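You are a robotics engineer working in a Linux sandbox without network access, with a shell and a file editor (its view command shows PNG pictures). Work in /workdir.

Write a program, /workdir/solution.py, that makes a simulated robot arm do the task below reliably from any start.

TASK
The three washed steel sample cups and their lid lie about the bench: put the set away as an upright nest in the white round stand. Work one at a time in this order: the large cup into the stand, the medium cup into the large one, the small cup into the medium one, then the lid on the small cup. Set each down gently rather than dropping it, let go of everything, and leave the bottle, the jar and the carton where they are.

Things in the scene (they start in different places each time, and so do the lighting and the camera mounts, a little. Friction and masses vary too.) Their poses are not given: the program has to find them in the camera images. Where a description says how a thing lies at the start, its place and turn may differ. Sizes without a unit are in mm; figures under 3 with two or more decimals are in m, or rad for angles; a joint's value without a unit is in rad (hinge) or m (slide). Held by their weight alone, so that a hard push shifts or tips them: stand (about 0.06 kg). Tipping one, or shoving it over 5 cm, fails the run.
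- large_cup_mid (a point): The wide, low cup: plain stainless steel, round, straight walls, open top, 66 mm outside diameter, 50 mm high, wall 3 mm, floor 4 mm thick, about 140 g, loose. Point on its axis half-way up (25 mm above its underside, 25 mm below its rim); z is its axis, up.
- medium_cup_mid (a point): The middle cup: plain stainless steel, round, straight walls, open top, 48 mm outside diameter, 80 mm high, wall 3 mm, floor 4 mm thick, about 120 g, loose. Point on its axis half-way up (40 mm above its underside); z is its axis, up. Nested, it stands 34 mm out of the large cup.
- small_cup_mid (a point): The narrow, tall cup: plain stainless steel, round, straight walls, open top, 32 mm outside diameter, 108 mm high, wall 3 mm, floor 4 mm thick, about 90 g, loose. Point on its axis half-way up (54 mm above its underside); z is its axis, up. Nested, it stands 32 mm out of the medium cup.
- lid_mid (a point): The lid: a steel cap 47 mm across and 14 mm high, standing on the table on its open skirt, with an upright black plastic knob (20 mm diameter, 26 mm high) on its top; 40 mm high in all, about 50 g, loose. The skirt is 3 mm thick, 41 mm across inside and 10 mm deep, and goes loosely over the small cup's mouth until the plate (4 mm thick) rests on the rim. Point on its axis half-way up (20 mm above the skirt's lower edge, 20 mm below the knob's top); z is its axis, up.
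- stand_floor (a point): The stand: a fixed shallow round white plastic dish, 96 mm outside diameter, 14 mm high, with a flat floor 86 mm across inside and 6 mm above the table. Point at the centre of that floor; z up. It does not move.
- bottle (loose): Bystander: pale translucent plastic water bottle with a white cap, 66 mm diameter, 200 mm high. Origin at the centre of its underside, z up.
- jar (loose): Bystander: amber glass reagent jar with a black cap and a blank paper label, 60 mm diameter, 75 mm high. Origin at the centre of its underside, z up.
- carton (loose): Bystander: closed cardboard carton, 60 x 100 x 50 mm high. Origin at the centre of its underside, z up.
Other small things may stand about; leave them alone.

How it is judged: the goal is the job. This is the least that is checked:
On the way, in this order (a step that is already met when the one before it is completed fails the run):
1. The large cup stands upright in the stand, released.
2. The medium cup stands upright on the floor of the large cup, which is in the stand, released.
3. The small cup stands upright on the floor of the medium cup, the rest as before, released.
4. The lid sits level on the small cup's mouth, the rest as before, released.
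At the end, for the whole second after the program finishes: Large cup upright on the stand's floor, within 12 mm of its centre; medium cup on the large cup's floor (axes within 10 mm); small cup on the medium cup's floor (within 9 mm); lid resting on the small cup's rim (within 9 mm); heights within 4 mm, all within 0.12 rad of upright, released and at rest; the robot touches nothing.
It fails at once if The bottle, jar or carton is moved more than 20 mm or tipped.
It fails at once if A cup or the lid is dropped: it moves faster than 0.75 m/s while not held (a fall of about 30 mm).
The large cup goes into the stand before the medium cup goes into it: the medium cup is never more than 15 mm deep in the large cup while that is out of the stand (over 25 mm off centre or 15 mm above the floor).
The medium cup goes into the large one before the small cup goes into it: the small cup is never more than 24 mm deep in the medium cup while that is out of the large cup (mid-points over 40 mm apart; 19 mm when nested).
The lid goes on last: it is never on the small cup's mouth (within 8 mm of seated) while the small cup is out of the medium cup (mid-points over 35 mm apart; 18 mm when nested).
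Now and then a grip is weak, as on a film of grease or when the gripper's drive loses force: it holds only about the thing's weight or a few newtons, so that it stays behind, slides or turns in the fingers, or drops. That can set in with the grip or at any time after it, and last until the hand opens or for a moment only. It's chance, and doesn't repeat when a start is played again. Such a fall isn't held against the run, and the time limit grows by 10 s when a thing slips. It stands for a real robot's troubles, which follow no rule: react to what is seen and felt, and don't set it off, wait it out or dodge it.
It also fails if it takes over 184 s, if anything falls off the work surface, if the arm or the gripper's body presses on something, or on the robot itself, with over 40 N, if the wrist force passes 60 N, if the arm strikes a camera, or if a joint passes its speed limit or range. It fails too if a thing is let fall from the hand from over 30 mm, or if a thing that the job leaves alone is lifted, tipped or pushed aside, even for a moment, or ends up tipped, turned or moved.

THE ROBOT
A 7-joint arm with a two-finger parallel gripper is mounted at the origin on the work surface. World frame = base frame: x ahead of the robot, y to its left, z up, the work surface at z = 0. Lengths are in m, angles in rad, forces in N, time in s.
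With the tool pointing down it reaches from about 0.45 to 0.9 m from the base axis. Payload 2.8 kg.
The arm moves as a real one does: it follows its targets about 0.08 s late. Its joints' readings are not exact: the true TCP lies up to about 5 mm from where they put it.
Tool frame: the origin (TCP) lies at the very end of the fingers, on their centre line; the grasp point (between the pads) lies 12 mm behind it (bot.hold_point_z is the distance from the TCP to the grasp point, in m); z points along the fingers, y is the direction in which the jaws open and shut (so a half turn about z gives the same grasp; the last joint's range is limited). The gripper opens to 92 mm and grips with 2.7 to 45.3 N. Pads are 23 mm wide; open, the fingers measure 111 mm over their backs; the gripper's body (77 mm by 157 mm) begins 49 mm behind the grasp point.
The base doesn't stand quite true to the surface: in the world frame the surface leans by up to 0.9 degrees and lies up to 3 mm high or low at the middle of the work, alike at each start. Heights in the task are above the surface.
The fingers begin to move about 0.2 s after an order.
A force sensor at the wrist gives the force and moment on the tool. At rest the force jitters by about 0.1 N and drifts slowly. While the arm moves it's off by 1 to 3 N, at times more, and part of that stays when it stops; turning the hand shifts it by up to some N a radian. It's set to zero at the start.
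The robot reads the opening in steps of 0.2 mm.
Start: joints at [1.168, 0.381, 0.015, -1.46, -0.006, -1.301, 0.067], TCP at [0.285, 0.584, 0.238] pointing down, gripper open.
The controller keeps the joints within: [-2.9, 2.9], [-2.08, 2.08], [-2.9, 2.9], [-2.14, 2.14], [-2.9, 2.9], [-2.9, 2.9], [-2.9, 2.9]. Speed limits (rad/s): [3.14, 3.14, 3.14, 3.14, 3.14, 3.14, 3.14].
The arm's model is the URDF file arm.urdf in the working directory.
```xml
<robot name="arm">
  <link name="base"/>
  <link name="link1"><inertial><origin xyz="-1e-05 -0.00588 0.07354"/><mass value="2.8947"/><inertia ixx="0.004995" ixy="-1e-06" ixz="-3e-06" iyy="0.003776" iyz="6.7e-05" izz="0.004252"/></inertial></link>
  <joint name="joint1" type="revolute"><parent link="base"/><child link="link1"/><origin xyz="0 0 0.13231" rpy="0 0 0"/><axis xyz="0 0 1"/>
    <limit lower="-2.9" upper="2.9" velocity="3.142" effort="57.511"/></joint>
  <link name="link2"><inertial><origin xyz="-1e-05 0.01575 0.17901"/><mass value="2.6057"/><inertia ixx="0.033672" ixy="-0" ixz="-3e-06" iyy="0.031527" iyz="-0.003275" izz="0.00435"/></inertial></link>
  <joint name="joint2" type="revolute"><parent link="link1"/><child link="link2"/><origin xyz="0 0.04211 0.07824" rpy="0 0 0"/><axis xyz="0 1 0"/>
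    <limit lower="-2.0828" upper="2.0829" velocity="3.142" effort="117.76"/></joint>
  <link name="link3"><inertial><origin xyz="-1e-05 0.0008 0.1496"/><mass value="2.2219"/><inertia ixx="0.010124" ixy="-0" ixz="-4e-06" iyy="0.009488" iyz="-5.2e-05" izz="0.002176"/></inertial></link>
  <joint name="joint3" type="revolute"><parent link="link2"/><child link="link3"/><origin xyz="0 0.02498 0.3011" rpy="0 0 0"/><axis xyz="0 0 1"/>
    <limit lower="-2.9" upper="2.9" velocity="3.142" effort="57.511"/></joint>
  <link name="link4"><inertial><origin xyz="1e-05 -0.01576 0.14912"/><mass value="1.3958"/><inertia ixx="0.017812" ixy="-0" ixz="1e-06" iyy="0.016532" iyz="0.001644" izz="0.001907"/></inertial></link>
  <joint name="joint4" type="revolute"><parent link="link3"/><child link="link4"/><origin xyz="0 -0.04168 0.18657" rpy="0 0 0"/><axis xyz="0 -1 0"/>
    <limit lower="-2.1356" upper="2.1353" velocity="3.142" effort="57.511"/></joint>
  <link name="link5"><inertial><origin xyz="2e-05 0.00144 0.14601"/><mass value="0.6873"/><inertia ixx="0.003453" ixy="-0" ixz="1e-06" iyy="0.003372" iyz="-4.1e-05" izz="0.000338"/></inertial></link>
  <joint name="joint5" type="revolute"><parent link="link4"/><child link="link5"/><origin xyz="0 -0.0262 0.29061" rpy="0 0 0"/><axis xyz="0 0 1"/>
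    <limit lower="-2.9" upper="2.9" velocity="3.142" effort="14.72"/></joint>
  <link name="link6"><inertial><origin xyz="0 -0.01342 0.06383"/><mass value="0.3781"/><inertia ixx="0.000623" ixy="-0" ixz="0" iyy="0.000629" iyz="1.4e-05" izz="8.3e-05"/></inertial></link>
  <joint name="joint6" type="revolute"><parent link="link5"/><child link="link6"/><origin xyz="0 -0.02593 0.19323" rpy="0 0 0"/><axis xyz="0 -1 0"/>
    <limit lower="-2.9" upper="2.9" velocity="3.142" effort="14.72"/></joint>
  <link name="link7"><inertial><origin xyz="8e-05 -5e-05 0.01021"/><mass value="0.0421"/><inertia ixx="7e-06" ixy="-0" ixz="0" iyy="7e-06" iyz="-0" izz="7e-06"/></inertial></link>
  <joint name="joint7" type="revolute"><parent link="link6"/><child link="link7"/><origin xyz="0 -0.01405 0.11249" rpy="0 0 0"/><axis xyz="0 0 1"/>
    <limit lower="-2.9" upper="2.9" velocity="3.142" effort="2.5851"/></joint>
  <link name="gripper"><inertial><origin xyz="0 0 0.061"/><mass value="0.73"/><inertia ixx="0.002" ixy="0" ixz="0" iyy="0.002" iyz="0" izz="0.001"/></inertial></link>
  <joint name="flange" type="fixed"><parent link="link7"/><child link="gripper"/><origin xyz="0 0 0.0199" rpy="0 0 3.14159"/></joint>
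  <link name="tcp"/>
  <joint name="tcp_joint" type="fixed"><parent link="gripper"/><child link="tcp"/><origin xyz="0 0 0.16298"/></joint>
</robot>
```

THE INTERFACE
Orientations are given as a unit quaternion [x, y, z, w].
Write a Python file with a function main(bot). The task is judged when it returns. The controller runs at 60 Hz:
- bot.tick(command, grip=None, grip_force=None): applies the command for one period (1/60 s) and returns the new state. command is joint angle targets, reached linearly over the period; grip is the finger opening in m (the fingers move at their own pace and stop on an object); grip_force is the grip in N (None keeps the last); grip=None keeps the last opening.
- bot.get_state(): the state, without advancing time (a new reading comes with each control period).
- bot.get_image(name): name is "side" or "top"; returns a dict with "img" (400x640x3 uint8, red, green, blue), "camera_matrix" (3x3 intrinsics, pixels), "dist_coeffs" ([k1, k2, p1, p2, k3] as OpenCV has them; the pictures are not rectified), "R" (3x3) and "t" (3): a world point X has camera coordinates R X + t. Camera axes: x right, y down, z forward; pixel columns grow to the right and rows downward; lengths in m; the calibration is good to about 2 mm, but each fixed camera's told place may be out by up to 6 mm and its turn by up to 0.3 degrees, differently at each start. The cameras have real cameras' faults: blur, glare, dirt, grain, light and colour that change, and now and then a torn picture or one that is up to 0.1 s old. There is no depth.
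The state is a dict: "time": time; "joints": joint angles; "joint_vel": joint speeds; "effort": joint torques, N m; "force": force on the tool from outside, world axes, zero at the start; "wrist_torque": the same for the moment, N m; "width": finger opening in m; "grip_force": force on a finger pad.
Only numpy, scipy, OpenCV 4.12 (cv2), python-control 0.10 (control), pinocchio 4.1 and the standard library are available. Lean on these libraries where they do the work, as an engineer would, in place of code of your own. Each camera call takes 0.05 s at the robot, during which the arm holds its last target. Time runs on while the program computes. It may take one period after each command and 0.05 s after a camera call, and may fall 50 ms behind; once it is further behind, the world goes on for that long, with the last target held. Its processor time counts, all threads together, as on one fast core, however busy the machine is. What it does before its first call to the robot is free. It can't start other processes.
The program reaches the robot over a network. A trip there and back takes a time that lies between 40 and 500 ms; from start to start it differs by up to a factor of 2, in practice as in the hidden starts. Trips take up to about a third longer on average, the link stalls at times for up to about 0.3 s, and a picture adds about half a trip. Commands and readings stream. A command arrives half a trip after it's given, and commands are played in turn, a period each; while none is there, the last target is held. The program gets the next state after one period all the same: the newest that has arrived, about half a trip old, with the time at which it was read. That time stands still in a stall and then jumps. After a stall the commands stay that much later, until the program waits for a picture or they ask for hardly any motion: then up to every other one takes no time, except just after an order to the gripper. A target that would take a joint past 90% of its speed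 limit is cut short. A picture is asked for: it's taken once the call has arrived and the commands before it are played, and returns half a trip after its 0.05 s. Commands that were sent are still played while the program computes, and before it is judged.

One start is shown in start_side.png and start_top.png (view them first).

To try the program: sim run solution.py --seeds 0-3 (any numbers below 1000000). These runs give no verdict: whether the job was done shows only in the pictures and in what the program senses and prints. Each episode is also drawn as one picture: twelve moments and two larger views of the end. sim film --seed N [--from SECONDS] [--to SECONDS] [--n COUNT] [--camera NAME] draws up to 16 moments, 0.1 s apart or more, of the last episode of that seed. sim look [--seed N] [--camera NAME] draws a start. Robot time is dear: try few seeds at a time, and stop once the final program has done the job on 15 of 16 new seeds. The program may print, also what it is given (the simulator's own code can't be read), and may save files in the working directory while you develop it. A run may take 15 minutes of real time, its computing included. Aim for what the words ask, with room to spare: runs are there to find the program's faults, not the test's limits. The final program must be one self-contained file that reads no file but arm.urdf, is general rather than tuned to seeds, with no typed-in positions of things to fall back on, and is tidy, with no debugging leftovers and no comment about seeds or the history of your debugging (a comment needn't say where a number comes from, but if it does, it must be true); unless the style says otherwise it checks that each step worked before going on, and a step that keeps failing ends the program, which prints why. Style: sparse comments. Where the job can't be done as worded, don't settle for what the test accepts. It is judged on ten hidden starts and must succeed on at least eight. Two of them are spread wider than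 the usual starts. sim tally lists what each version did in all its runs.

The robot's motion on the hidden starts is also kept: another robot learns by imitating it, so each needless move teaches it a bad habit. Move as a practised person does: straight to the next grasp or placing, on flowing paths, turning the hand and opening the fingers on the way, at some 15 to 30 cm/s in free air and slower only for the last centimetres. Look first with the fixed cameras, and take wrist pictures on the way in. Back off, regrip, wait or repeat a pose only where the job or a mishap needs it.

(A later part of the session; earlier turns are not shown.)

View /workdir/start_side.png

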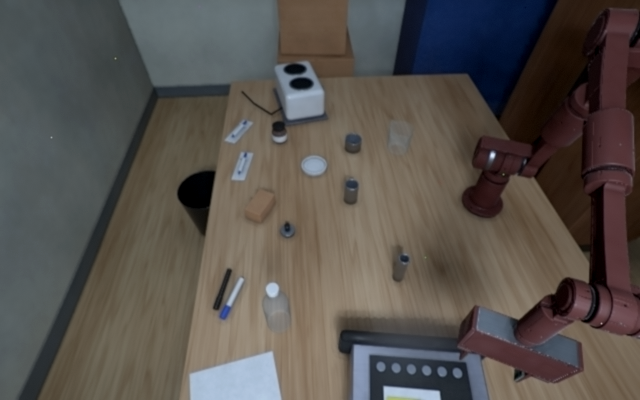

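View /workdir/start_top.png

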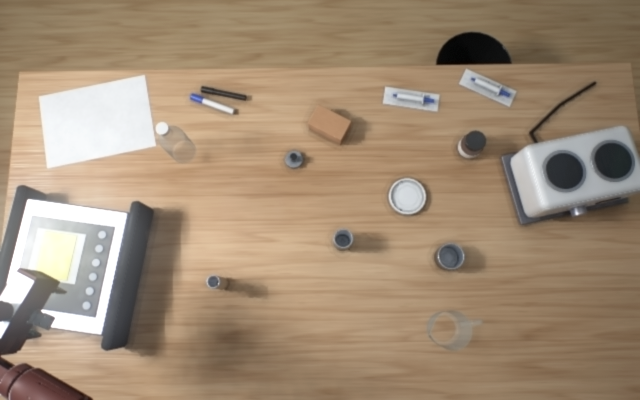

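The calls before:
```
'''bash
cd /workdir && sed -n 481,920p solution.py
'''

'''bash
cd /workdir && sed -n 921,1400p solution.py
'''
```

```text
        return pixel + error[6] * (pixel - view.K[:2, 2])

    def observe(self, predict, measured, noise, gate=16):
        H = np.atleast_2d(approx_fprime(self.x, predict, 1e-6))
        innovation = np.atleast_1d(measured - predict(self.x))
        S = H @ self.P @ H.T + noise
        if innovation @ np.linalg.solve(S, innovation) > gate:
            return False
        gain = np.linalg.solve(S, H @ self.P).T
        self.x = self.x + gain @ innovation
        self.P = self.P - gain @ S @ gain.T
        return True

    def assign(self, name, value, sigma):
        F = np.eye(len(self.x))
        F[self.at[name]] = approx_fprime(self.x, value, 1e-6)
        self.x[self.at[name]] = value(self.x)
        self.P = F @ self.P @ F.T
        self.P[self.at[name], self.at[name]] += np.diag(np.square(sigma))

    def rest_on_bench(self, name):
        self.assign(name, lambda x: np.r_[self.part(name, x)[:2], self.bench_height(self.part(name, x), x)],
                    [0, 0, 0.0003])

    def relocate(self, name, place, sigma, on=None):
        self.assign(name, lambda x: np.r_[place, 0], [sigma, sigma, 0])
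        if on:
            self.rest_on(name, on)
        else:
            self.rest_on_bench(name)

    def loosen(self, *names):
        """Allow for some things having been shifted together."""
        for axis in (0, 1):
            states = [self.at[name].start + axis for name in names]
            self.P[np.ix_(states, states)] += 0.005 ** 2

    def rest_on(self, name, support):
        self.assign(name, lambda x: np.r_[self.part(name, x)[:2], self.part(support, x)[2] + SEAT[name]],
                    [0, 0, 0.0003])

    def shape(self, *names):
        return [layer for name in names for layer in placed(SHAPE[name], self.part(name), self.upright())]

    def nested_shape(self, name):
        """What shows of a thing seated in its support."""
        shape = list(SHAPE[name])
        if name in (MEDIUM, SMALL):
            shape[0] = [ring(SIZE[name].radius, SIZE[SUPPORT[name]].height - SEAT[name], SIZE[name].height)]
        return placed(shape, self.part(name), self.upright())

    def nest_shape(self, top):
        return [layer for name in NEST[:NEST.index(top) + 1] for layer in self.nested_shape(name)]

    def robot_shape(self, q):
        pose = self.hand(q)
        hand = placed([HAND_BODY] + BRACKET + FINGERS, pose.translation, pose.rotation)
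        return arm_shape(q + self.part("joints")) + hand

    def slide(self, view, point):
        """The sideways shift of a point that makes up for the camera's known error there."""
        return view.on_plane(self.pixel(view, point), point[2]) - point

    def match(self, view, shape, point, reach, tint=None, hidden=None, least_seen=0.8, frame=(), refine=True):
        slide = self.slide(view, point)
        hidden = placed(self.robot_shape(view.joints) if hidden is None else hidden, slide)
        shape, frame = placed(shape, slide), placed(frame, slide)
        return view.match(shape, reach, tint, view.mask(hidden), least_seen, frame, refine)

    def evidence(self, view, name):
        """How much better the nest looks with a thing in it than without. None if it is hidden."""
        frame = self.nested_shape(name) + self.nested_shape(SUPPORT[name])[1:2]
        with_it, without = (self.match(view, self.nest_shape(top), self.part(name), 2, least_seen=0.7, frame=frame,
                                       refine=False) for top in (name, SUPPORT[name]))
        return with_it and without and np.log((1 - without.quality) / (1 - with_it.quality))

    def find_in_nest(self, views, name):
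        """Move a thing about in its support until the whole nest fits the pictures best."""
        support, place = SUPPORT[name], self.part(name).copy()
        below, own = self.nest_shape(support), self.nested_shape(name)
        frame = below[-len(SHAPE[support]):][1:2] + [[own[0][0] + shift] for shift in ring(0.006, 0)[::8]] + own
        context = [(view, self.slide(view, place), view.mask(self.robot_shape(view.joints), 2)) for view in views]

        def misfit(offset):
            shape = below + placed(own, offset)
            matches = [view.match(placed(shape, slide), 0, None, hidden, 0.7, placed(frame, slide), refine=False)
                       for view, slide, hidden in context]
            return sum(np.log(1 - match.quality) for match in matches if match) + 500 * offset @ offset

        offset = np.zeros(3)
        for step in (0.005, 0.005, 0.0025, 0.0012):
            offset = min([offset, *(offset + ring(step, 0)[::4])], key=misfit)
        self.observe(lambda x: self.part(name, x)[:2], (place + offset)[:2], 0.002 ** 2 * np.eye(2), np.inf)

    def sight(self, view, shape, mark, blur, least_quality, reach, **context):
        """Use a shape's match as a sighting of the point mark(x). None if it is out of sight."""
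        point = mark(self.x)
        match = self.match(view, shape, point, reach, **context)
        if match is None:
            return None
        return bool(match.quality > least_quality) and self.observe(
            lambda x: self.pixel(view, mark(x), x), self.pixel(view, point) + match.shift,
            blur ** 2 * np.eye(2) + 9 * match.spread)

    def see_hand(self, view, reach):
        pose = self.hand(view.joints)
        eye = pose.actInv(view.eye)
        shape = placed([HAND_BODY, HAND_ENDS[int(eye[1] > 0)], HAND_PLATE], pose.translation, pose.rotation)
        hidden = arm_shape(view.joints + self.part("joints"))
        if eye[0] < 0.1:
            hidden += placed(BRACKET, pose.translation, pose.rotation)
        return self.sight(view, shape, lambda x: self.hand(view.joints, x).act(HAND_MARK), 0.45, 0.45, reach,
                          hidden=hidden, least_seen=0.12)

    def see_thing(self, view, name, reach, least_quality):
        blur = 0.3 if view.camera == "top" else 0.6 if name == STAND else 0.4
        return self.sight(view, self.shape(name), lambda x: self.axis_point(name, 0.8 * FACE[name][1], x), blur,
                          least_quality, reach, tint=TINT[name])

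    def see_nest(self, views, nested):
        """Follow the nest if it has clearly been shoved as a whole."""
        before, stand = (self.x.copy(), self.P.copy()), self.part(STAND).copy()
        self.loosen(*nested)
        for view in views:
            self.sight(view, self.nest_shape(nested[-1]), lambda x: self.part(STAND, x), 0.5, 0.5, 4)
        if np.linalg.norm(self.part(STAND) - stand) < 0.004:
            self.x, self.P = before

    def see_lying(self, view, name, axis):
        shape, tint = lying_shape(name, axis, self.part(name), view.eye)
        return self.sight(view, shape, lambda x: self.axis_point(name, SIZE[name].radius, x),
                          0.4 if view.camera == "top" else 0.8, 0.2, 5, tint=tint)

    def mouth_axis(self, view, name, axis):
        """A lying cup's axis turned towards its mouth, or None if neither end shows well.

        A mouth is far darker than the cup's side; the flat bottom mirrors the bench.
        """
        radius, height = SIZE[name][:2]
        middle = self.axis_point(name, radius)
        facing = axis @ (view.eye - middle) / np.linalg.norm(view.eye - middle)
        axis = axis * np.sign(facing)
        end = box(height / 2 + np.array([-0.004, 0, 0.004]), *[radius * np.array([-0.45, 0, 0.45])] * 2)
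        side = box(height * np.array([-0.2, 0, 0.2]), [0], [radius])
        points = middle + np.vstack([end, side]) @ np.array([axis, np.cross(UP, axis), UP])
        u, v = np.array([self.pixel(view, point) for point in points]).T
        hidden = view.mask(self.robot_shape(view.joints), 2)
        if abs(facing) < 0.45 or ndimage.map_coordinates(hidden, [v, u], order=0).any():
            return None
        lightness = ndimage.map_coordinates(view.features()[..., 0], [v, u], order=1)
        return axis if lightness[:len(end)].min() < 0.52 * lightness[len(end):].mean() else -axis

    def is_upside_down(self, views, name):
        """Whether a standing cup's top is even, not a bright rim round a dark mouth."""
        matches = [self.match(view, self.shape(name), self.part(name), 2, TINT[name]) for view in views]
        contrasts = [(m.colours[-3, 0] - m.colours[-2, 0]) / m.colours[0, 0] for m in matches if m]
        return bool(contrasts) and max(contrasts) < 0.18


# ---------------------------------------------------------------- motion

# A pose is (x, y, z, yaw, pitch) of the tool.

Load = namedtuple("Load", "name radius hang")
# Parts of the hand: centre and half size along the tool's x, half size along y, distance behind the TCP.
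HAND_PARTS = [(0, 0.022, 0.079, 0.061), (0, 0.022, 0.079, 0.11), (0, 0.022, 0.079, 0.16), (-0.03, 0.03, 0.03, 0.061),
              (0, 0.035, 0.035, 0.21), (0, 0.05, 0.11, 0.27)]


def clearances(poses, obstacles, opening, load=None):
    """Gap between the hand with its load and each obstacle column, for each pose."""
    x, y, z, yaw, pitch = np.atleast_2d(poses).T[..., None]
    dx, dy, radius, above = obstacles[:, 0] - x, obstacles[:, 1] - y, obstacles[:, 2], z - obstacles[:, 3]
    along, across = np.cos(yaw) * dx + np.sin(yaw) * dy, np.abs(np.sin(yaw) * dx - np.cos(yaw) * dy)
    cos, sin = np.cos(pitch), np.sin(pitch)
    gap = np.maximum(np.hypot(dx, dy) - radius - load.radius, above - load.hang - 0.01) if load else np.inf
    for centre, half_x, half_y, back in [(0, 0.013, opening / 2 + 0.010, 0), *HAND_PARTS]:
        beside = np.hypot((np.abs(along - centre * cos + back * sin) - half_x).clip(0), (across - half_y).clip(0))
        gap = np.minimum(gap, np.maximum(beside - radius, above + back * cos + centre * sin - half_x * np.abs(sin)))
    return gap


def arch(a, b, rise_a, rise_b):
    """Poses on a curve that leaves a upwards and reaches b downwards, and the progress across."""
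    length = max(np.linalg.norm((b - a)[:2]), 1e-6)
    bend = min(0.08 / length, 0.35 if rise_a and rise_b else 0.55)
    sa, sb = bend if rise_a else (1 - bend) / 2, 1 - bend if rise_b or not rise_a else (1 + bend) / 2
    za, zb = a[2] + rise_a, b[2] + rise_b
    control = [(0, a[2]), (0, za), (sa, max(za, za + (zb - za) * sa)), (sb, max(zb, za + (zb - za) * sb)),
               (1, zb), (1, b[2])]
    s, z = BSpline([0, 0, 0, 0, 0.33, 0.67, 1, 1, 1, 1], control, 3)(np.linspace(0, 1, 81)).T
    line = a[:2] + np.outer(s, (b - a)[:2])
    radius = np.linalg.norm(line, axis=1)
    swing = np.clip((0.53 - radius.min()) / 0.045, 0, 1)  # swing round the base when passing close to it
    line *= (1 + swing * ((radius[0] + s * (radius[-1] - radius[0])) / radius - 1))[:, None]
    return np.c_[line, z, a[3:] + np.outer(s * s * (3 - 2 * s), (b - a)[3:])], s


def clear_arch(a, b, rises, obstacles, opening, load):
    """The lowest arch that keeps its distance from every obstacle."""
    track = arch(a, b, 0, 0)[0][::4] * [1, 1, 0, 1, 1]
    obstacles = obstacles[clearances(track, obstacles, opening, load).min(0) < 0.06]
    wanted = np.minimum(clearances([a, b], obstacles, opening, load).min(0) - 0.003, 0.02)
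    for extra in sorted(itertools.product(0.025 * np.arange(12), repeat=2), key=lambda e: sum(e) + max(e) / 2):
        poses, progress = arch(a, b, *np.add(rises, extra))
        if np.all(clearances(poses[::2], obstacles, opening, load) >= wanted):
            return poses, progress
    raise Failure("there is no clear path")


def timed(points, joints, caps):
    """Joint targets, one a period, along a path from rest to rest."""
    tangent = np.diff(points, axis=0)
    ds = np.maximum(np.linalg.norm(tangent, axis=1), 1e-6)
    ds = np.maximum(ds, np.abs(np.diff(joints, axis=0)).max(1) * FREE_SPEED / JOINT_SPEED)
    s = np.r_[0, np.cumsum(ds)]
    curvature = np.r_[0, np.linalg.norm(np.diff(tangent / ds[:, None], axis=0), axis=1) / (ds[1:] + ds[:-1]) * 2, 0]
    fine = np.linspace(0, s[-1], max(int(s[-1] / 0.0005), 3))
    squared = np.interp(fine, s, np.minimum(caps ** 2, 1.5 * ACCELERATION / (curvature + 1e-6)))
    squared[[0, -1]] = 0
    ramp = 2 * ACCELERATION * fine
    squared = np.minimum(np.minimum.accumulate(squared - ramp) + ramp,
                         np.minimum.accumulate((squared + ramp)[::-1])[::-1] - ramp)
    speed = np.sqrt(squared.clip(0))
    t = np.r_[0, np.cumsum(2 * np.diff(fine) / (speed[1:] + speed[:-1]))]
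    travelled = ndimage.uniform_filter1d(np.interp(np.arange(-2 * DT, t[-1] + 4 * DT, DT), t, fine), 7, mode="nearest")
    return CubicSpline(s, joints)(travelled)


def straight(a, b):
    return np.linspace(a, b, int(np.linalg.norm((b - a)[:3]) / 0.002) + 2)


def at_height(pose, z):
    return np.r_[pose[:2], z, pose[3:]]


class Arm:
    """Streams joint targets and keeps the recent readings."""

    def __init__(self, bot):
        self.bot = bot
        self.state = bot.get_state()
        self.q = self.joints
        self.opening, self.order = MAX_OPENING, {}
        self.wrench, self.pad_force = deque(maxlen=60), deque(maxlen=3)

    @property
    def joints(self):
        return np.array(self.state["joints"])

    def grip(self, opening, force=GRIP_FORCE):
        self.opening = min(opening, MAX_OPENING)
        self.order = {"grip": self.opening, "grip_force": force}

    def step(self, q):
        self.q = q
        self.state = self.bot.tick(q, **self.order)
        self.order = {}
        self.wrench.append(np.r_[self.state["force"], self.state["wrist_torque"]])
        self.pad_force.append(self.state["grip_force"])

    def hold(self, seconds, until=lambda: False):
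        """Keep still for a time of the robot's, or until a condition holds."""
        end = self.state["time"] + seconds
        while True:
            self.step(self.q)
            if until() or self.state["time"] >= end:
                return

    def settle(self):
        lag = lambda: np.linalg.norm(tool_pose(self.q).translation - tool_pose(self.joints).translation)
        self.hold(0.8, lambda: lag() < 0.0025 and np.abs(self.state["joint_vel"]).max() < 0.012)

    def brake(self, velocity):
        for share in np.linspace(1, 0, 9)[1:]:
            self.step(self.q + velocity * share)

    def steady_wrench(self):
        self.hold(0.45)
        return np.mean(list(self.wrench)[-8:], axis=0)

    def pushed_up(self):
        fz = np.array(self.wrench)[:, 2]
        return np.min(fz[-3:]) - np.median(fz)

    def grip_is_weak(self):
        return max(self.pad_force) < 0.8 * GRIP_FORCE

    def look(self):
        views = []
        for camera in CAMERAS:
            shot = self.bot.get_image(camera)
            self.state = self.bot.get_state()
            views.append(View(camera, shot, self.joints))
        return views


# ---------------------------------------------------------------- the job

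class Job:
    def __init__(self, bot):
        self.arm = Arm(bot)
        self.load = None
        self.nested = [STAND]
        self.toppled = {}  # name: (axis, whether it is known to point to the top)
        self.blocked_yaws = []
        self.calibrated = False

        for _ in range(ATTEMPTS):
            survey = Survey(self.arm.look())
            places = survey.assign()
            missing = [name for name in NEST if name not in places]
            if not missing:
                break
        else:
            raise Failure("cannot find the " + ", ".join(missing))
        self.world = world = World(places)
        for name, view in itertools.product(NEST, survey.views):
            world.see_thing(view, name, 5, 0.25)

        others = [name for name in places if name not in NEST]
        movable = world.shape(*NEST) + world.robot_shape(self.arm.joints)
        known = movable + [layer for name in others for layer in placed(SHAPE[name], np.r_[places[name], 0])]
        self.bystanders = [[*places[name], SIZE[name].radius + 0.005, SIZE[name].height] for name in others]
        self.clutter, self.marks, self.empty = survey.clutter(known), survey.marks(known), survey.without(movable)
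        self.homes = {name: places[name] for name in NEST[1:]}

    # -- planning

    @property
    def target(self):
        """The pose last commanded."""
        hand = self.world.hand(self.arm.q)
        point, R = hand.translation, hand.rotation
        return np.r_[point, near_angle(np.arctan2(R[0, 1], -R[1, 1]), bearing(point)), np.arcsin(R[2, 0])]

    @property
    def position(self):
        return self.world.hand(self.arm.joints).translation

    def near_nest(self, point, distance):
        return np.linalg.norm(point[:2] - self.world.part(STAND)[:2]) < distance

    def columns(self, without=()):
        """The recognised things as columns (x, y, radius, top)."""
        columns = list(self.bystanders)
        for name in NEST:
            if name in without or (self.load and name == self.load.name):
                continue
            (x, y, z), (radius, height, _, _) = self.world.part(name), SIZE[name]
            if name in self.toppled and self.toppled[name][0][2] > -1:
                columns += [[*([x, y] + k * height * self.toppled[name][0][:2]), radius, z + 2 * radius]
                            for k in (-0.45, -0.15, 0.15, 0.45)]
            else:
                columns.append([x, y, radius, z + height])
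        return np.reshape(columns, (-1, 4))

    def room(self, poses, opening, without=(), doubtful=(), load=None):
        obstacles = np.vstack([self.columns(without), *doubtful])
        return clearances(poses, obstacles, opening, load).min(1, initial=1.0)

    def upright_pose(self, point, opening, without):
        """Tool down at a point, with the jaws in a roomy direction that needs little turning."""
        now = self.target[3]
        yaws = near_angle(now + np.radians(np.arange(-180, 180, 6)), bearing(point))
        yaws = yaws[np.abs(yaws - bearing(point)) < 2.2]
        poses = np.c_[np.tile(point, (len(yaws), 1)), yaws, 0 * yaws]
        cost = 0.1 * np.abs(yaws - now) + 0.25 * (yaws - 0.15 - 0.6 * bearing(point)) ** 2
        room = self.room(poses, opening, without)
        cost += 100 * (0.022 - room).clip(0) + 500 * (0.008 - room).clip(0)
        cost += 20 * (0.015 - clearances(poses, self.clutter, opening).min(1, initial=1.0)).clip(0)
        cost += sum(2 * np.cos(yaws - yaw) ** 4 for yaw in self.blocked_yaws)
        return poses[np.argmin(cost)]

    def reachable(self, pose):
        """Whether the arm gets to a pose, and above it, with the wrist well bent."""
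        start, q, swivel = self.target, self.arm.q, swivel_for(pose[:3], orientation(*pose[3:]))
        if swivel < -0.6:
            return False
        try:
            for between in [*np.linspace(start, at_height(pose, pose[2] + 0.1), 6)[1:], pose]:
                q = solve_ik(between[:3], orientation(*between[3:]), swivel, q)
                if q[5] > -0.3 or np.abs(q[[4, 6]]).max() > 2.7:
                    return False
        except Failure:
            return False
        return in_range(q)

    def bare_spots(self, name):
        """Places within easy reach where there is room to set a thing down, nearest first."""
        def gap(points, columns):
            return (cdist(points, columns[:, :2]) - columns[:, 2]).min(1, initial=1.0) - SIZE[name].radius

        spots = GRID[::4, ::4][((GRID_RADIUS > 0.47) & (GRID_RADIUS < 0.72) & (np.abs(GRID[..., 1]) < 0.3))[::4, ::4]]
        spots = np.vstack([self.homes[name], spots[gap(spots, np.vstack([self.marks, self.clutter])) > 0.02]])
        spots = spots[gap(spots, self.columns([name])) > 0.025]
        spots = spots[np.argsort(np.linalg.norm(spots - self.target[:2], axis=1))]
        if not len(spots):
            raise Failure(f"there is no room to set the {name} down")
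        return np.c_[spots, [self.world.bench_height(spot) for spot in spots]]

    def targets_along(self, poses, progress, caps):
        keep = np.r_[True, np.abs(np.diff(poses, axis=0)).max(1) > 1e-6]
        if keep.sum() < 2:
            return self.arm.q[None]
        offsets = self.world.part("joints")
        q = self.arm.q + offsets
        needed = np.array([swivel_for(pose[:3], orientation(*pose[3:])) for pose in poses])
        swivels, bulge = q[2] + (needed[-1] - q[2]) * progress, 4 * progress * (1 - progress)
        swivels -= bulge * np.max(((swivels - needed - 0.1) / bulge.clip(0.3))[(bulge > 0) & (needed < 0)], initial=0)
        joints = []
        for pose, swivel in zip(poses[keep], swivels[keep]):
            q = solve_ik(pose[:3], orientation(*pose[3:]), swivel, q)
            joints.append(q - offsets)
        joints = np.array(joints)
        joints += np.outer(np.linspace(1, 0, len(joints)), self.arm.q - joints[0])
        if not in_range(joints):
            raise Failure(f"the joints' ranges do not allow going to {poses[-1, :3].round(3)}")
        return timed(poses[keep, :3], joints, caps[keep])

    def route(self, goal, exit_z, entry_z, opening, speed_at=lambda z: FREE_SPEED):
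        """Straight up to exit_z, over in an arch, and straight down from entry_z to the goal."""
        start = self.target
        if np.linalg.norm((goal - start)[:2]) < 0.012 and np.abs(goal - start)[3:].max() < 0.05:
            return self.vertical(goal, speed_at)
        a, b = at_height(start, max(start[2], exit_z)), at_height(goal, max(goal[2], entry_z))
        rises = [RISE * (a[2] > start[2]), RISE * (b[2] > goal[2] or b[2] < a[2])]
        curve, progress = clear_arch(a, b, rises, np.vstack([self.columns(), self.clutter]), opening, self.load)
        up, down = straight(start, a), straight(b, goal)
        poses = np.vstack([up, curve, down])
        caps = np.r_[np.minimum(FREE_SPEED, 0.08 + 5 * (up[:, 2] - start[2])), np.full(len(curve), FREE_SPEED),
                     [speed_at(z) for z in down[:, 2]]]
        return self.targets_along(poses, np.pad(progress, (len(up), len(down)), mode="edge"), caps)

    def vertical(self, goal, speed_at):
        """A vertical move that makes any sideways correction in its first third."""
        poses = straight(self.target, goal)
        ease = np.linspace(0, 3, len(poses)).clip(0, 1)
        poses[:, :2] = poses[0, :2] + np.outer(ease * (2 - ease), (goal - poses[0])[:2])
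```

```text
        return self.targets_along(poses, np.zeros(len(poses)), np.array([speed_at(z) for z in poses[:, 2]]))

    # -- moving

    def follow(self, targets, limit=lambda z: np.inf, watch=lambda velocity: None):
        """Play joint targets. Returns the height at which an upward force over limit(z) stopped it."""
        arm = self.arm
        for q in targets:
            velocity = q - arm.q
            arm.step(q)
            if self.load and arm.state["width"] < GRIP_WIDTH[self.load.name] - 0.008:
                name, self.load = self.load.name, None
                arm.brake(velocity)
                raise Mishap(f"the {name} slipped out of the fingers", self.position)
            watch(velocity)
            if arm.pushed_up() > limit(self.position[2]):
                return self.position[2]
        return None

    def ease_off(self, z):
        """Take back a target that has run on past a contact."""
        pose, offsets = at_height(self.target, z), self.world.part("joints")
        q = solve_ik(pose[:3], orientation(*pose[3:]), self.arm.q[2] + offsets[2], self.arm.q + offsets) - offsets
        for between in np.linspace(self.arm.q, q, 7)[1:]:
            self.arm.step(between)

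    def withdraw(self):
        """Up and a little away from the side camera, so that it sees what is under the hand."""
        start = self.target
        goal = np.r_[start[0], start[1] - 0.06, max(start[2] + 0.09, 0.15), start[3], 0]
        goal[:2] *= max(1, 0.47 / np.hypot(*goal[:2]))
        while self.room(goal, self.arm.opening, doubtful=[self.clutter])[0] < 0.02:
            goal[2] += 0.02
        self.follow(self.route(goal, start[2] + LIFT, 0, self.arm.opening))
        self.arm.settle()

    def reach(self, pose, top, opening):
        """Bring the open fingers down round a thing whose top is at the given height."""
        arm = self.arm
        exit_z = max(self.target[2] + LIFT, 0.05) if self.target[2] < 0.14 else 0

        def set_fingers(_):
            if arm.opening != opening and self.target[2] > min(exit_z, 0.13):
                arm.grip(opening)

        targets = self.route(pose, exit_z, max(top + 0.008, LIFT), max(opening, arm.opening),
                             lambda z: min(FREE_SPEED, 0.07 + 4 * max(0, z - top - 0.005)))
        if (touch := self.follow(targets, lambda z: 6.0 if z < top + 0.03 else 10.0, set_fingers)) is not None:
            self.ease_off(touch + 0.003)
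            self.blocked_yaws.append(pose[3])
            raise Mishap("the hand met something on its way in")

    def close_on(self, load, opening, meanwhile=lambda: None):
        arm, width = self.arm, GRIP_WIDTH[load.name]
        arm.hold(0.05)
        for _ in range(ATTEMPTS):
            arm.grip(0)
            arm.settle()
            meanwhile()
            arm.hold(1.0, lambda: arm.state["width"] < width + 0.003)
            arm.hold(0.25, lambda: min(arm.pad_force) > 0.9 * GRIP_FORCE)
            if abs(arm.state["width"] - width) > 0.004:
                raise Mishap(f"the fingers closed to {arm.state['width'] * 1000:.0f} mm, not on the {load.name}")
            if not arm.grip_is_weak():
                self.load = load
                return
            print(f"The grip on the {load.name} is weak: gripping again.")
            self.open_to(opening)
        raise Failure(f"the gripper does not hold the {load.name} firmly")

    def open_to(self, opening, meanwhile=lambda: None):
        arm = self.arm
        self.load = None
        arm.grip(opening)
        arm.hold(0.1)
        meanwhile()
        arm.hold(1.0, lambda: arm.state["width"] > arm.opening - 0.008)

    def lower(self, goal, exit_z, rim_z, watch=lambda velocity: None):
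        """Carry the load to a pose, slowly from rim_z down. Returns the height of contact, if felt."""
        def speed_at(z):
            return min(FREE_SPEED if z > rim_z else NEST_SPEED, ENTRY_SPEED + 6 * max(0, abs(z - rim_z) - 0.004),
                       TOUCH_SPEED + 6 * max(0, z - goal[2] - 0.003))

        limit = lambda z: 2.5 if z < goal[2] + 0.005 else 4.0 if z < rim_z + 0.03 else 10.0
        targets = self.route(at_height(goal, goal[2] - 0.006), exit_z, max(rim_z + 0.016, self.load.hang + LIFT),
                             GRIP_WIDTH[self.load.name], speed_at)
        return self.follow(np.vstack([targets, np.tile(targets[-1], (18, 1))]), limit, watch)

    def set_on_bench(self, goal, exit_z):
        name = self.load.name
        touch = self.lower(goal, exit_z, goal[2] + 0.02)
        if touch is not None:
            self.ease_off(touch + 0.001)
            if touch > goal[2] + 0.028:
                raise Failure(f"something is in the way of setting the {name} down")
        self.open_to(GRIP_WIDTH[name] + 0.028)

    # -- the steps

    def pick(self, name):
        world, arm = self.world, self.arm
        opening = min(GRIP_WIDTH[name] + 0.028, MAX_OPENING)
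        pose = self.upright_pose(world.axis_point(name, GRIP_HEIGHT[name]), opening, NEST[:NEST.index(name) + 1])
        top = world.axis_point(name, SIZE[name].height)[2]
        if not self.calibrated:
            self.follow(self.route(at_height(pose, top + 0.025), 0, 0, opening))
            arm.settle()
            self.refresh(arm.look(), (STAND, name))
            self.calibrated = True
            pose[:3] = world.axis_point(name, GRIP_HEIGHT[name])
        self.reach(pose, top, opening)

        def check():
            views = arm.look()
            self.refresh(views, ())
            self.confirm(views)

        self.close_on(Load(name, SIZE[name].radius, GRIP_HEIGHT[name]), opening, check)
        q = arm.joints
        world.assign("held", lambda x: world.hand(q, x).actInv(world.part(name, x)) * [1, 0, 1], [0.0005] * 3)

    def place(self, name):
        world, arm = self.world, self.arm
        support = SUPPORT[name]
        depth = SIZE[support].height - SEAT[name]
        seat = np.r_[world.axis_point(support, SEAT[name] + depth / 2)[:2], world.part(support)[2] + SEAT[name]]
        goal = self.upright_pose(seat + UP * GRIP_HEIGHT[name], GRIP_WIDTH[name] + 0.02, self.nested)
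        goal[:3] = seat - orientation(goal[3]) @ world.part("held")
        weakened = shifted = False

        def watch_grip(velocity):
            nonlocal weakened
            if arm.grip_is_weak() and not weakened:
                weakened = True
                arm.grip(0, TIGHT_FORCE)
                if not self.near_nest(self.target, 0.07):
                    arm.brake(velocity)
                    raise Mishap(f"the grip on the {name} went weak")

        self.lift_out_of_nest()
        for _ in range(ATTEMPTS - 1):
            touch = self.lower(goal, self.target[2] + LIFT, goal[2] + depth, watch_grip)
            early = 0 if touch is None else touch - goal[2]
            if early < (0.005 if name == LID else 0.024):  # a cup may have slid this far down the fingers
                break
            print(f"The {name} stopped {early * 1000:.0f} mm short: feeling for the opening.")
            goal[:2] += self.way_off_rim(name, touch)
            shifted = True
        else:
            raise Mishap(f"the {name} does not go into its place")
        felt_right = touch is not None and abs(early) < 0.005 and not (weakened or shifted)
        if felt_right:
            world.observe(lambda x: world.held_at(arm.joints, x)[2] - world.part(support, x)[2], SEAT[name], 0.001 ** 2)
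        if touch is not None:
            self.ease_off(touch + 0.001)

        def note_place():
            q, sigma = arm.joints, 0.001 if felt_right else 0.003
            self.refresh(arm.look(), NEST[NEST.index(name) + 1:][:1])
            world.assign(name, lambda x: world.held_at(q, x), [sigma, sigma, 0])
            world.rest_on(name, support)

        self.open_to(GRIP_WIDTH[name] + 0.02, note_place)
        self.nested.append(name)
        if name == LID or not felt_right:
            self.withdraw()
            self.confirm(arm.look(), felt_right)

    def lift_out_of_nest(self):
        """Raise the load above the nest's top if it is in or on the nest."""
        top = self.nested[-1]
        clear = self.world.axis_point(top, SIZE[top].height + self.load.hang + 0.012)
        if self.near_nest(self.target, SIZE[STAND].radius) and self.target[2] < clear[2] - 0.006:
            self.follow(self.vertical(at_height(self.target, clear[2]), lambda z: NEST_SPEED))

    def way_off_rim(self, name, touch):
        """Lift off a rim. Returns the sideways step that the point of contact calls for."""
        self.ease_off(touch - 0.002)
        pressed = self.arm.steady_wrench()
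        self.follow(self.vertical(at_height(self.target, touch + 0.008), lambda z: NEST_SPEED))
        force, moment = np.split(pressed - self.arm.steady_wrench(), 2)
        if force[2] < 1.5:
            return np.zeros(2)
        held = orientation(self.target[3]) @ self.world.part("held")
        lever = held[2] - SENSOR_TO_TCP
        contact = np.array([lever * force[0] - moment[1], lever * force[1] + moment[0]]) / force[2] - held[:2]
        if name == LID and touch > self.world.part(SMALL)[2] + SIZE[SMALL].height - held[2] + 0.004:
            raise Mishap("the lid has slid in the fingers")
        return (0.0045 if name == LID else -0.005) * contact / np.linalg.norm(contact)

    # -- checking

    def refresh(self, views, names):
        """Sight the hand, and again the named things that stand on the bench."""
        world = self.world
        for view in views:
            world.see_hand(view, 4 if self.calibrated else 7)
        for name in names:
            if name not in self.toppled and False in [world.see_thing(view, name, 3, 0.25) for view in views]:
                self.is_standing(views, name)

    def is_standing(self, views, name):
        """Whether the pictures show a thing upright about where it was. None if it is hidden."""
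        world = self.world
        world.loosen(name)
        seen = [world.see_thing(view, name, 5, 0.45) for view in views]
        return True if True in seen else False if False in seen else None

    def is_in_nest(self, views, name, strict):
        """Whether the pictures show a thing at the top of the nest; if not strict, whether they allow it."""
        evidence = [e for view in views if (e := self.world.evidence(view, name)) is not None]
        return min(evidence, default=0) > 0.12 if strict else max(evidence, default=1) > 0

    def is_centred(self, name):
        offset = self.world.part(name) - self.world.axis_point(SUPPORT[name], SEAT[name])
        return np.linalg.norm(offset[:2]) < (0.011 if name == LARGE else 0.009)

    def confirm(self, views, felt_right=True):
        """Check the thing last put into the nest, more strictly if its set-down did not feel right."""
        name = self.nested[-1]
        if name == STAND:
            return
        if not felt_right:
            self.world.see_nest(views, self.nested)
            self.world.find_in_nest(views, name)
        if not self.is_in_nest(views, name, not felt_right) or not (felt_right or self.is_centred(name)):
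            raise Mishap(f"the {self.nested.pop()} is not in its place")

    # -- mishaps

    def recover(self, lost_at):
        """Free the hand and find out how the thing in turn now stands."""
        world, arm = self.world, self.arm
        name = NEST[len(self.nested)]
        if self.load:
            origin = world.axis_point(name, GRIP_HEIGHT[name])
            if np.linalg.norm((self.target[:3] - origin)[:2]) < 0.01 and not self.near_nest(origin, 0.06):
                self.set_on_bench(np.r_[origin, self.target[3:]], 0)
                return
            self.lift_out_of_nest()
            spot = self.bare_spots(name)[0]
            goal = self.upright_pose(spot + UP * GRIP_HEIGHT[name], GRIP_WIDTH[name] + 0.025, [name])
            if np.linalg.norm((goal - self.target)[:2]) < 0.012:
                goal[3] = self.target[3]
            world.relocate(name, spot[:2], 0.006)
            self.set_on_bench(goal, max(self.target[2] + 0.005, goal[2] + LIFT))
            lost_at = self.position
        elif arm.opening < GRIP_WIDTH[name]:
            self.open_to(max(arm.state["width"], GRIP_WIDTH[name]) + 0.028)
        self.withdraw()

        if lost_at is not None and name not in self.toppled:
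            stayed_behind = np.linalg.norm(lost_at - world.axis_point(name, SIZE[name].height)) < 0.06
            if stayed_behind and self.is_standing(arm.look(), name):
                return
        where = world.part(name).copy() if lost_at is None else lost_at
        for swing in (-0.6, 0.6):
            direction = np.clip(bearing(where) + swing, -1.3, 1.2)
            self.follow(self.route(np.array([0.5 * np.cos(direction), 0.5 * np.sin(direction), 0.26, direction, 0]),
                                   0, 0, arm.opening))
            arm.settle()
            views = arm.look()
            later = NEST[len(self.nested) + 1:]
            moved = [other for other in later if other in self.toppled or self.is_standing(views, other) is False]
            world.see_nest(views, self.nested)
            found = self.search_bench(views, name, moved)
            for other in moved:
                self.search_bench(views, other, moved if found else [name, *moved])
            if found or (self.near_nest(where, 0.12) and self.search_nest(views, name, strict=swing < 0)):
                return
        raise Failure(f"cannot find the {name}")

    def search_bench(self, views, name, unknown):
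        """Look for a thing standing or lying on the bench."""
        world = self.world
        standing = [other for other in NEST if other != name and other not in unknown and other not in self.toppled]
        survey = Survey(views, world.robot_shape(views[0].joints) + world.shape(*standing), self.empty)
        options = survey.standing(name)[:1]
        if not options or options[0].score < 0.66:
            options += survey.lying(name)[:1]
        best = max(options, key=lambda option: option.score, default=Option(0, None))
        if best.score < 0.42:
            return False

        laid, sure = self.toppled.pop(name, (None, False))
        world.relocate(name, best.place, 0.012)
        if best.axis is None:
            self.is_standing(views, name)
            if name != LID and world.is_upside_down(views, name):
                self.toppled[name] = (-UP, True)
            return True
        for view in views:
            world.see_lying(view, name, best.axis)
        if name == LID:
            axis = best.axis
        elif sure and abs(laid @ best.axis) > 0.9:
            axis = best.axis * np.sign(laid @ best.axis)
        else:
            axis = world.mouth_axis(views[1], name, best.axis)
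        self.toppled[name] = (best.axis, False) if axis is None else (axis, True)
        return True

    def search_nest(self, views, name, strict):
        """Look for a thing in the nest, and count it as put away if it sits properly."""
        world = self.world
        world.relocate(name, world.axis_point(SUPPORT[name], SEAT[name])[:2], 0.006, SUPPORT[name])
        world.find_in_nest(views, name)
        if not self.is_in_nest(views, name, strict):
            return False
        self.toppled.pop(name, None)
        if self.is_centred(name) and name != LID:  # a lid that fell may sit askew, so it is set on again
            self.nested.append(name)
        return True

    def turn_over(self, name):
        """One move towards standing a toppled thing up.

        A slanted grip and a quarter turn about the jaws stand a lying thing up, or lay an
        upside-down cup on its side. One whose top cannot be told, or that leaves the hand
        no room, is first laid on a bare spot with one end to the side camera.
        """
        world = self.world
        axis, sure = self.toppled[name]
        radius, height = SIZE[name][:2]
        opening = min(GRIP_WIDTH[name] + 0.03, MAX_OPENING)
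        place, slant = world.part(name).copy(), np.pi / 4

        def pinch(point, yaw, pitch):
            return np.r_[point + 0.006 * orientation(yaw, pitch)[:, 2], near_angle(yaw, bearing(point)), pitch]

        def room(poses, load=None):
            return np.minimum(self.room(poses, opening, [name], [self.clutter], load),
                              clearances(poses, self.marks, -0.02).min(1, initial=1.0))

        def first_good(poses, least_room, load=None):
            poses = np.array(poses)
            return next(filter(self.reachable, poses[room(poses, load) > least_room][:40]), None)

        def laid_down(lift, yaw, pitch):
            # Far enough out for a slanted grip, and far enough from the side camera for an end to show.
            spots = np.array([spot + UP * lift for spot in self.bare_spots(name) if spot[0] > 0.5 and spot[1] < 0.1])
            if not len(spots):
                raise Failure(f"there is no room to lay the {name} down")
            yaw = near_angle(np.pi / 2, yaw, np.pi)
            least = np.minimum(*(room([pinch(spot, yaw, lean) for spot in spots]) for lean in (-slant, slant)))
            return pinch(spots[np.argmax(least.clip(max=0.03))], yaw, pitch)

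        grasp = goal = result = None
        if axis[2] == -1:
            top = place[2] + height
            grasp = first_good([pinch(place + UP * SIDE_GRIP[name], bearing(place) + np.pi / 2 + turn, lean)
                                for turn in (0, -0.4, 0.4, -0.8, 0.8) for lean in (slant, -slant)], 0.005)
            if grasp is None:
                raise Failure(f"the {name} is upside down with no room to turn it")
            goal = laid_down(radius, grasp[3], -grasp[4])
            result = (np.sign(goal[4]) * orientation(goal[3])[:, 0], True)
        else:
            top, underside = place[2] + 2 * radius, place + lying_pose(name, axis)[0]
            point = underside + SIDE_GRIP[name] * axis
            if sure:
                grasp = first_good([pinch(point, bearing(side * axis), -side * lean)
                                    for lean in (slant, 0.55) for side in (1, -1)], 0.005)
            if grasp is not None:
                pitch = grasp[4] - np.sign(grasp[4]) * np.pi / 2
                goal = first_good([pinch(spot + UP * SIDE_GRIP[name], grasp[3] + turn, pitch)
                                   for spot in self.bare_spots(name)[:80:4] for turn in (0, 0.5, -0.5, 1.0, -1.0)],
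                                  0.015, Load(name, radius + 0.01, height))
            if goal is None:
                point = point if name == LID else underside + height / 2 * axis
                grasp = pinch(point, near_angle(bearing(axis), bearing(point) + 0.3, np.pi), 0)
                goal = laid_down(point[2] - place[2], grasp[3], 0)
                result = (orientation(goal[3])[:, 0], False)

        self.reach(grasp, top, opening)
        self.close_on(Load(name, height / 2 + 0.02, radius), opening)
        self.toppled[name] = (axis, False)
        self.set_on_bench(goal, max(grasp[2], goal[2]) + LIFT)
        world.relocate(name, goal[:2], 0.008)
        self.toppled[name] = result
        if result is None:
            del self.toppled[name]
        self.recover(None)

    def run(self):
        attempts = Counter()
        mishap = None
        while len(self.nested) < len(NEST):
            name = NEST[len(self.nested)]
            attempts[name] += 1
            if attempts[name] > 3 * ATTEMPTS:
                raise Failure(f"the {name} could not be put away")
            try:
                if mishap:
                    lost_at, mishap = mishap.where, None
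                    self.recover(lost_at)
                elif name in self.toppled:
                    print(f"The {name} has fallen over: turning it.")
                    self.turn_over(name)
                else:
                    self.pick(name)
                    self.place(name)
            except Mishap as error:
                print(f"Mishap: {error}.")
                mishap = error


def main(bot):
    try:
        Job(bot).run()
        print("The set is put away.")
    except Failure as failure:
        print(f"Stopped: {failure}.")
```

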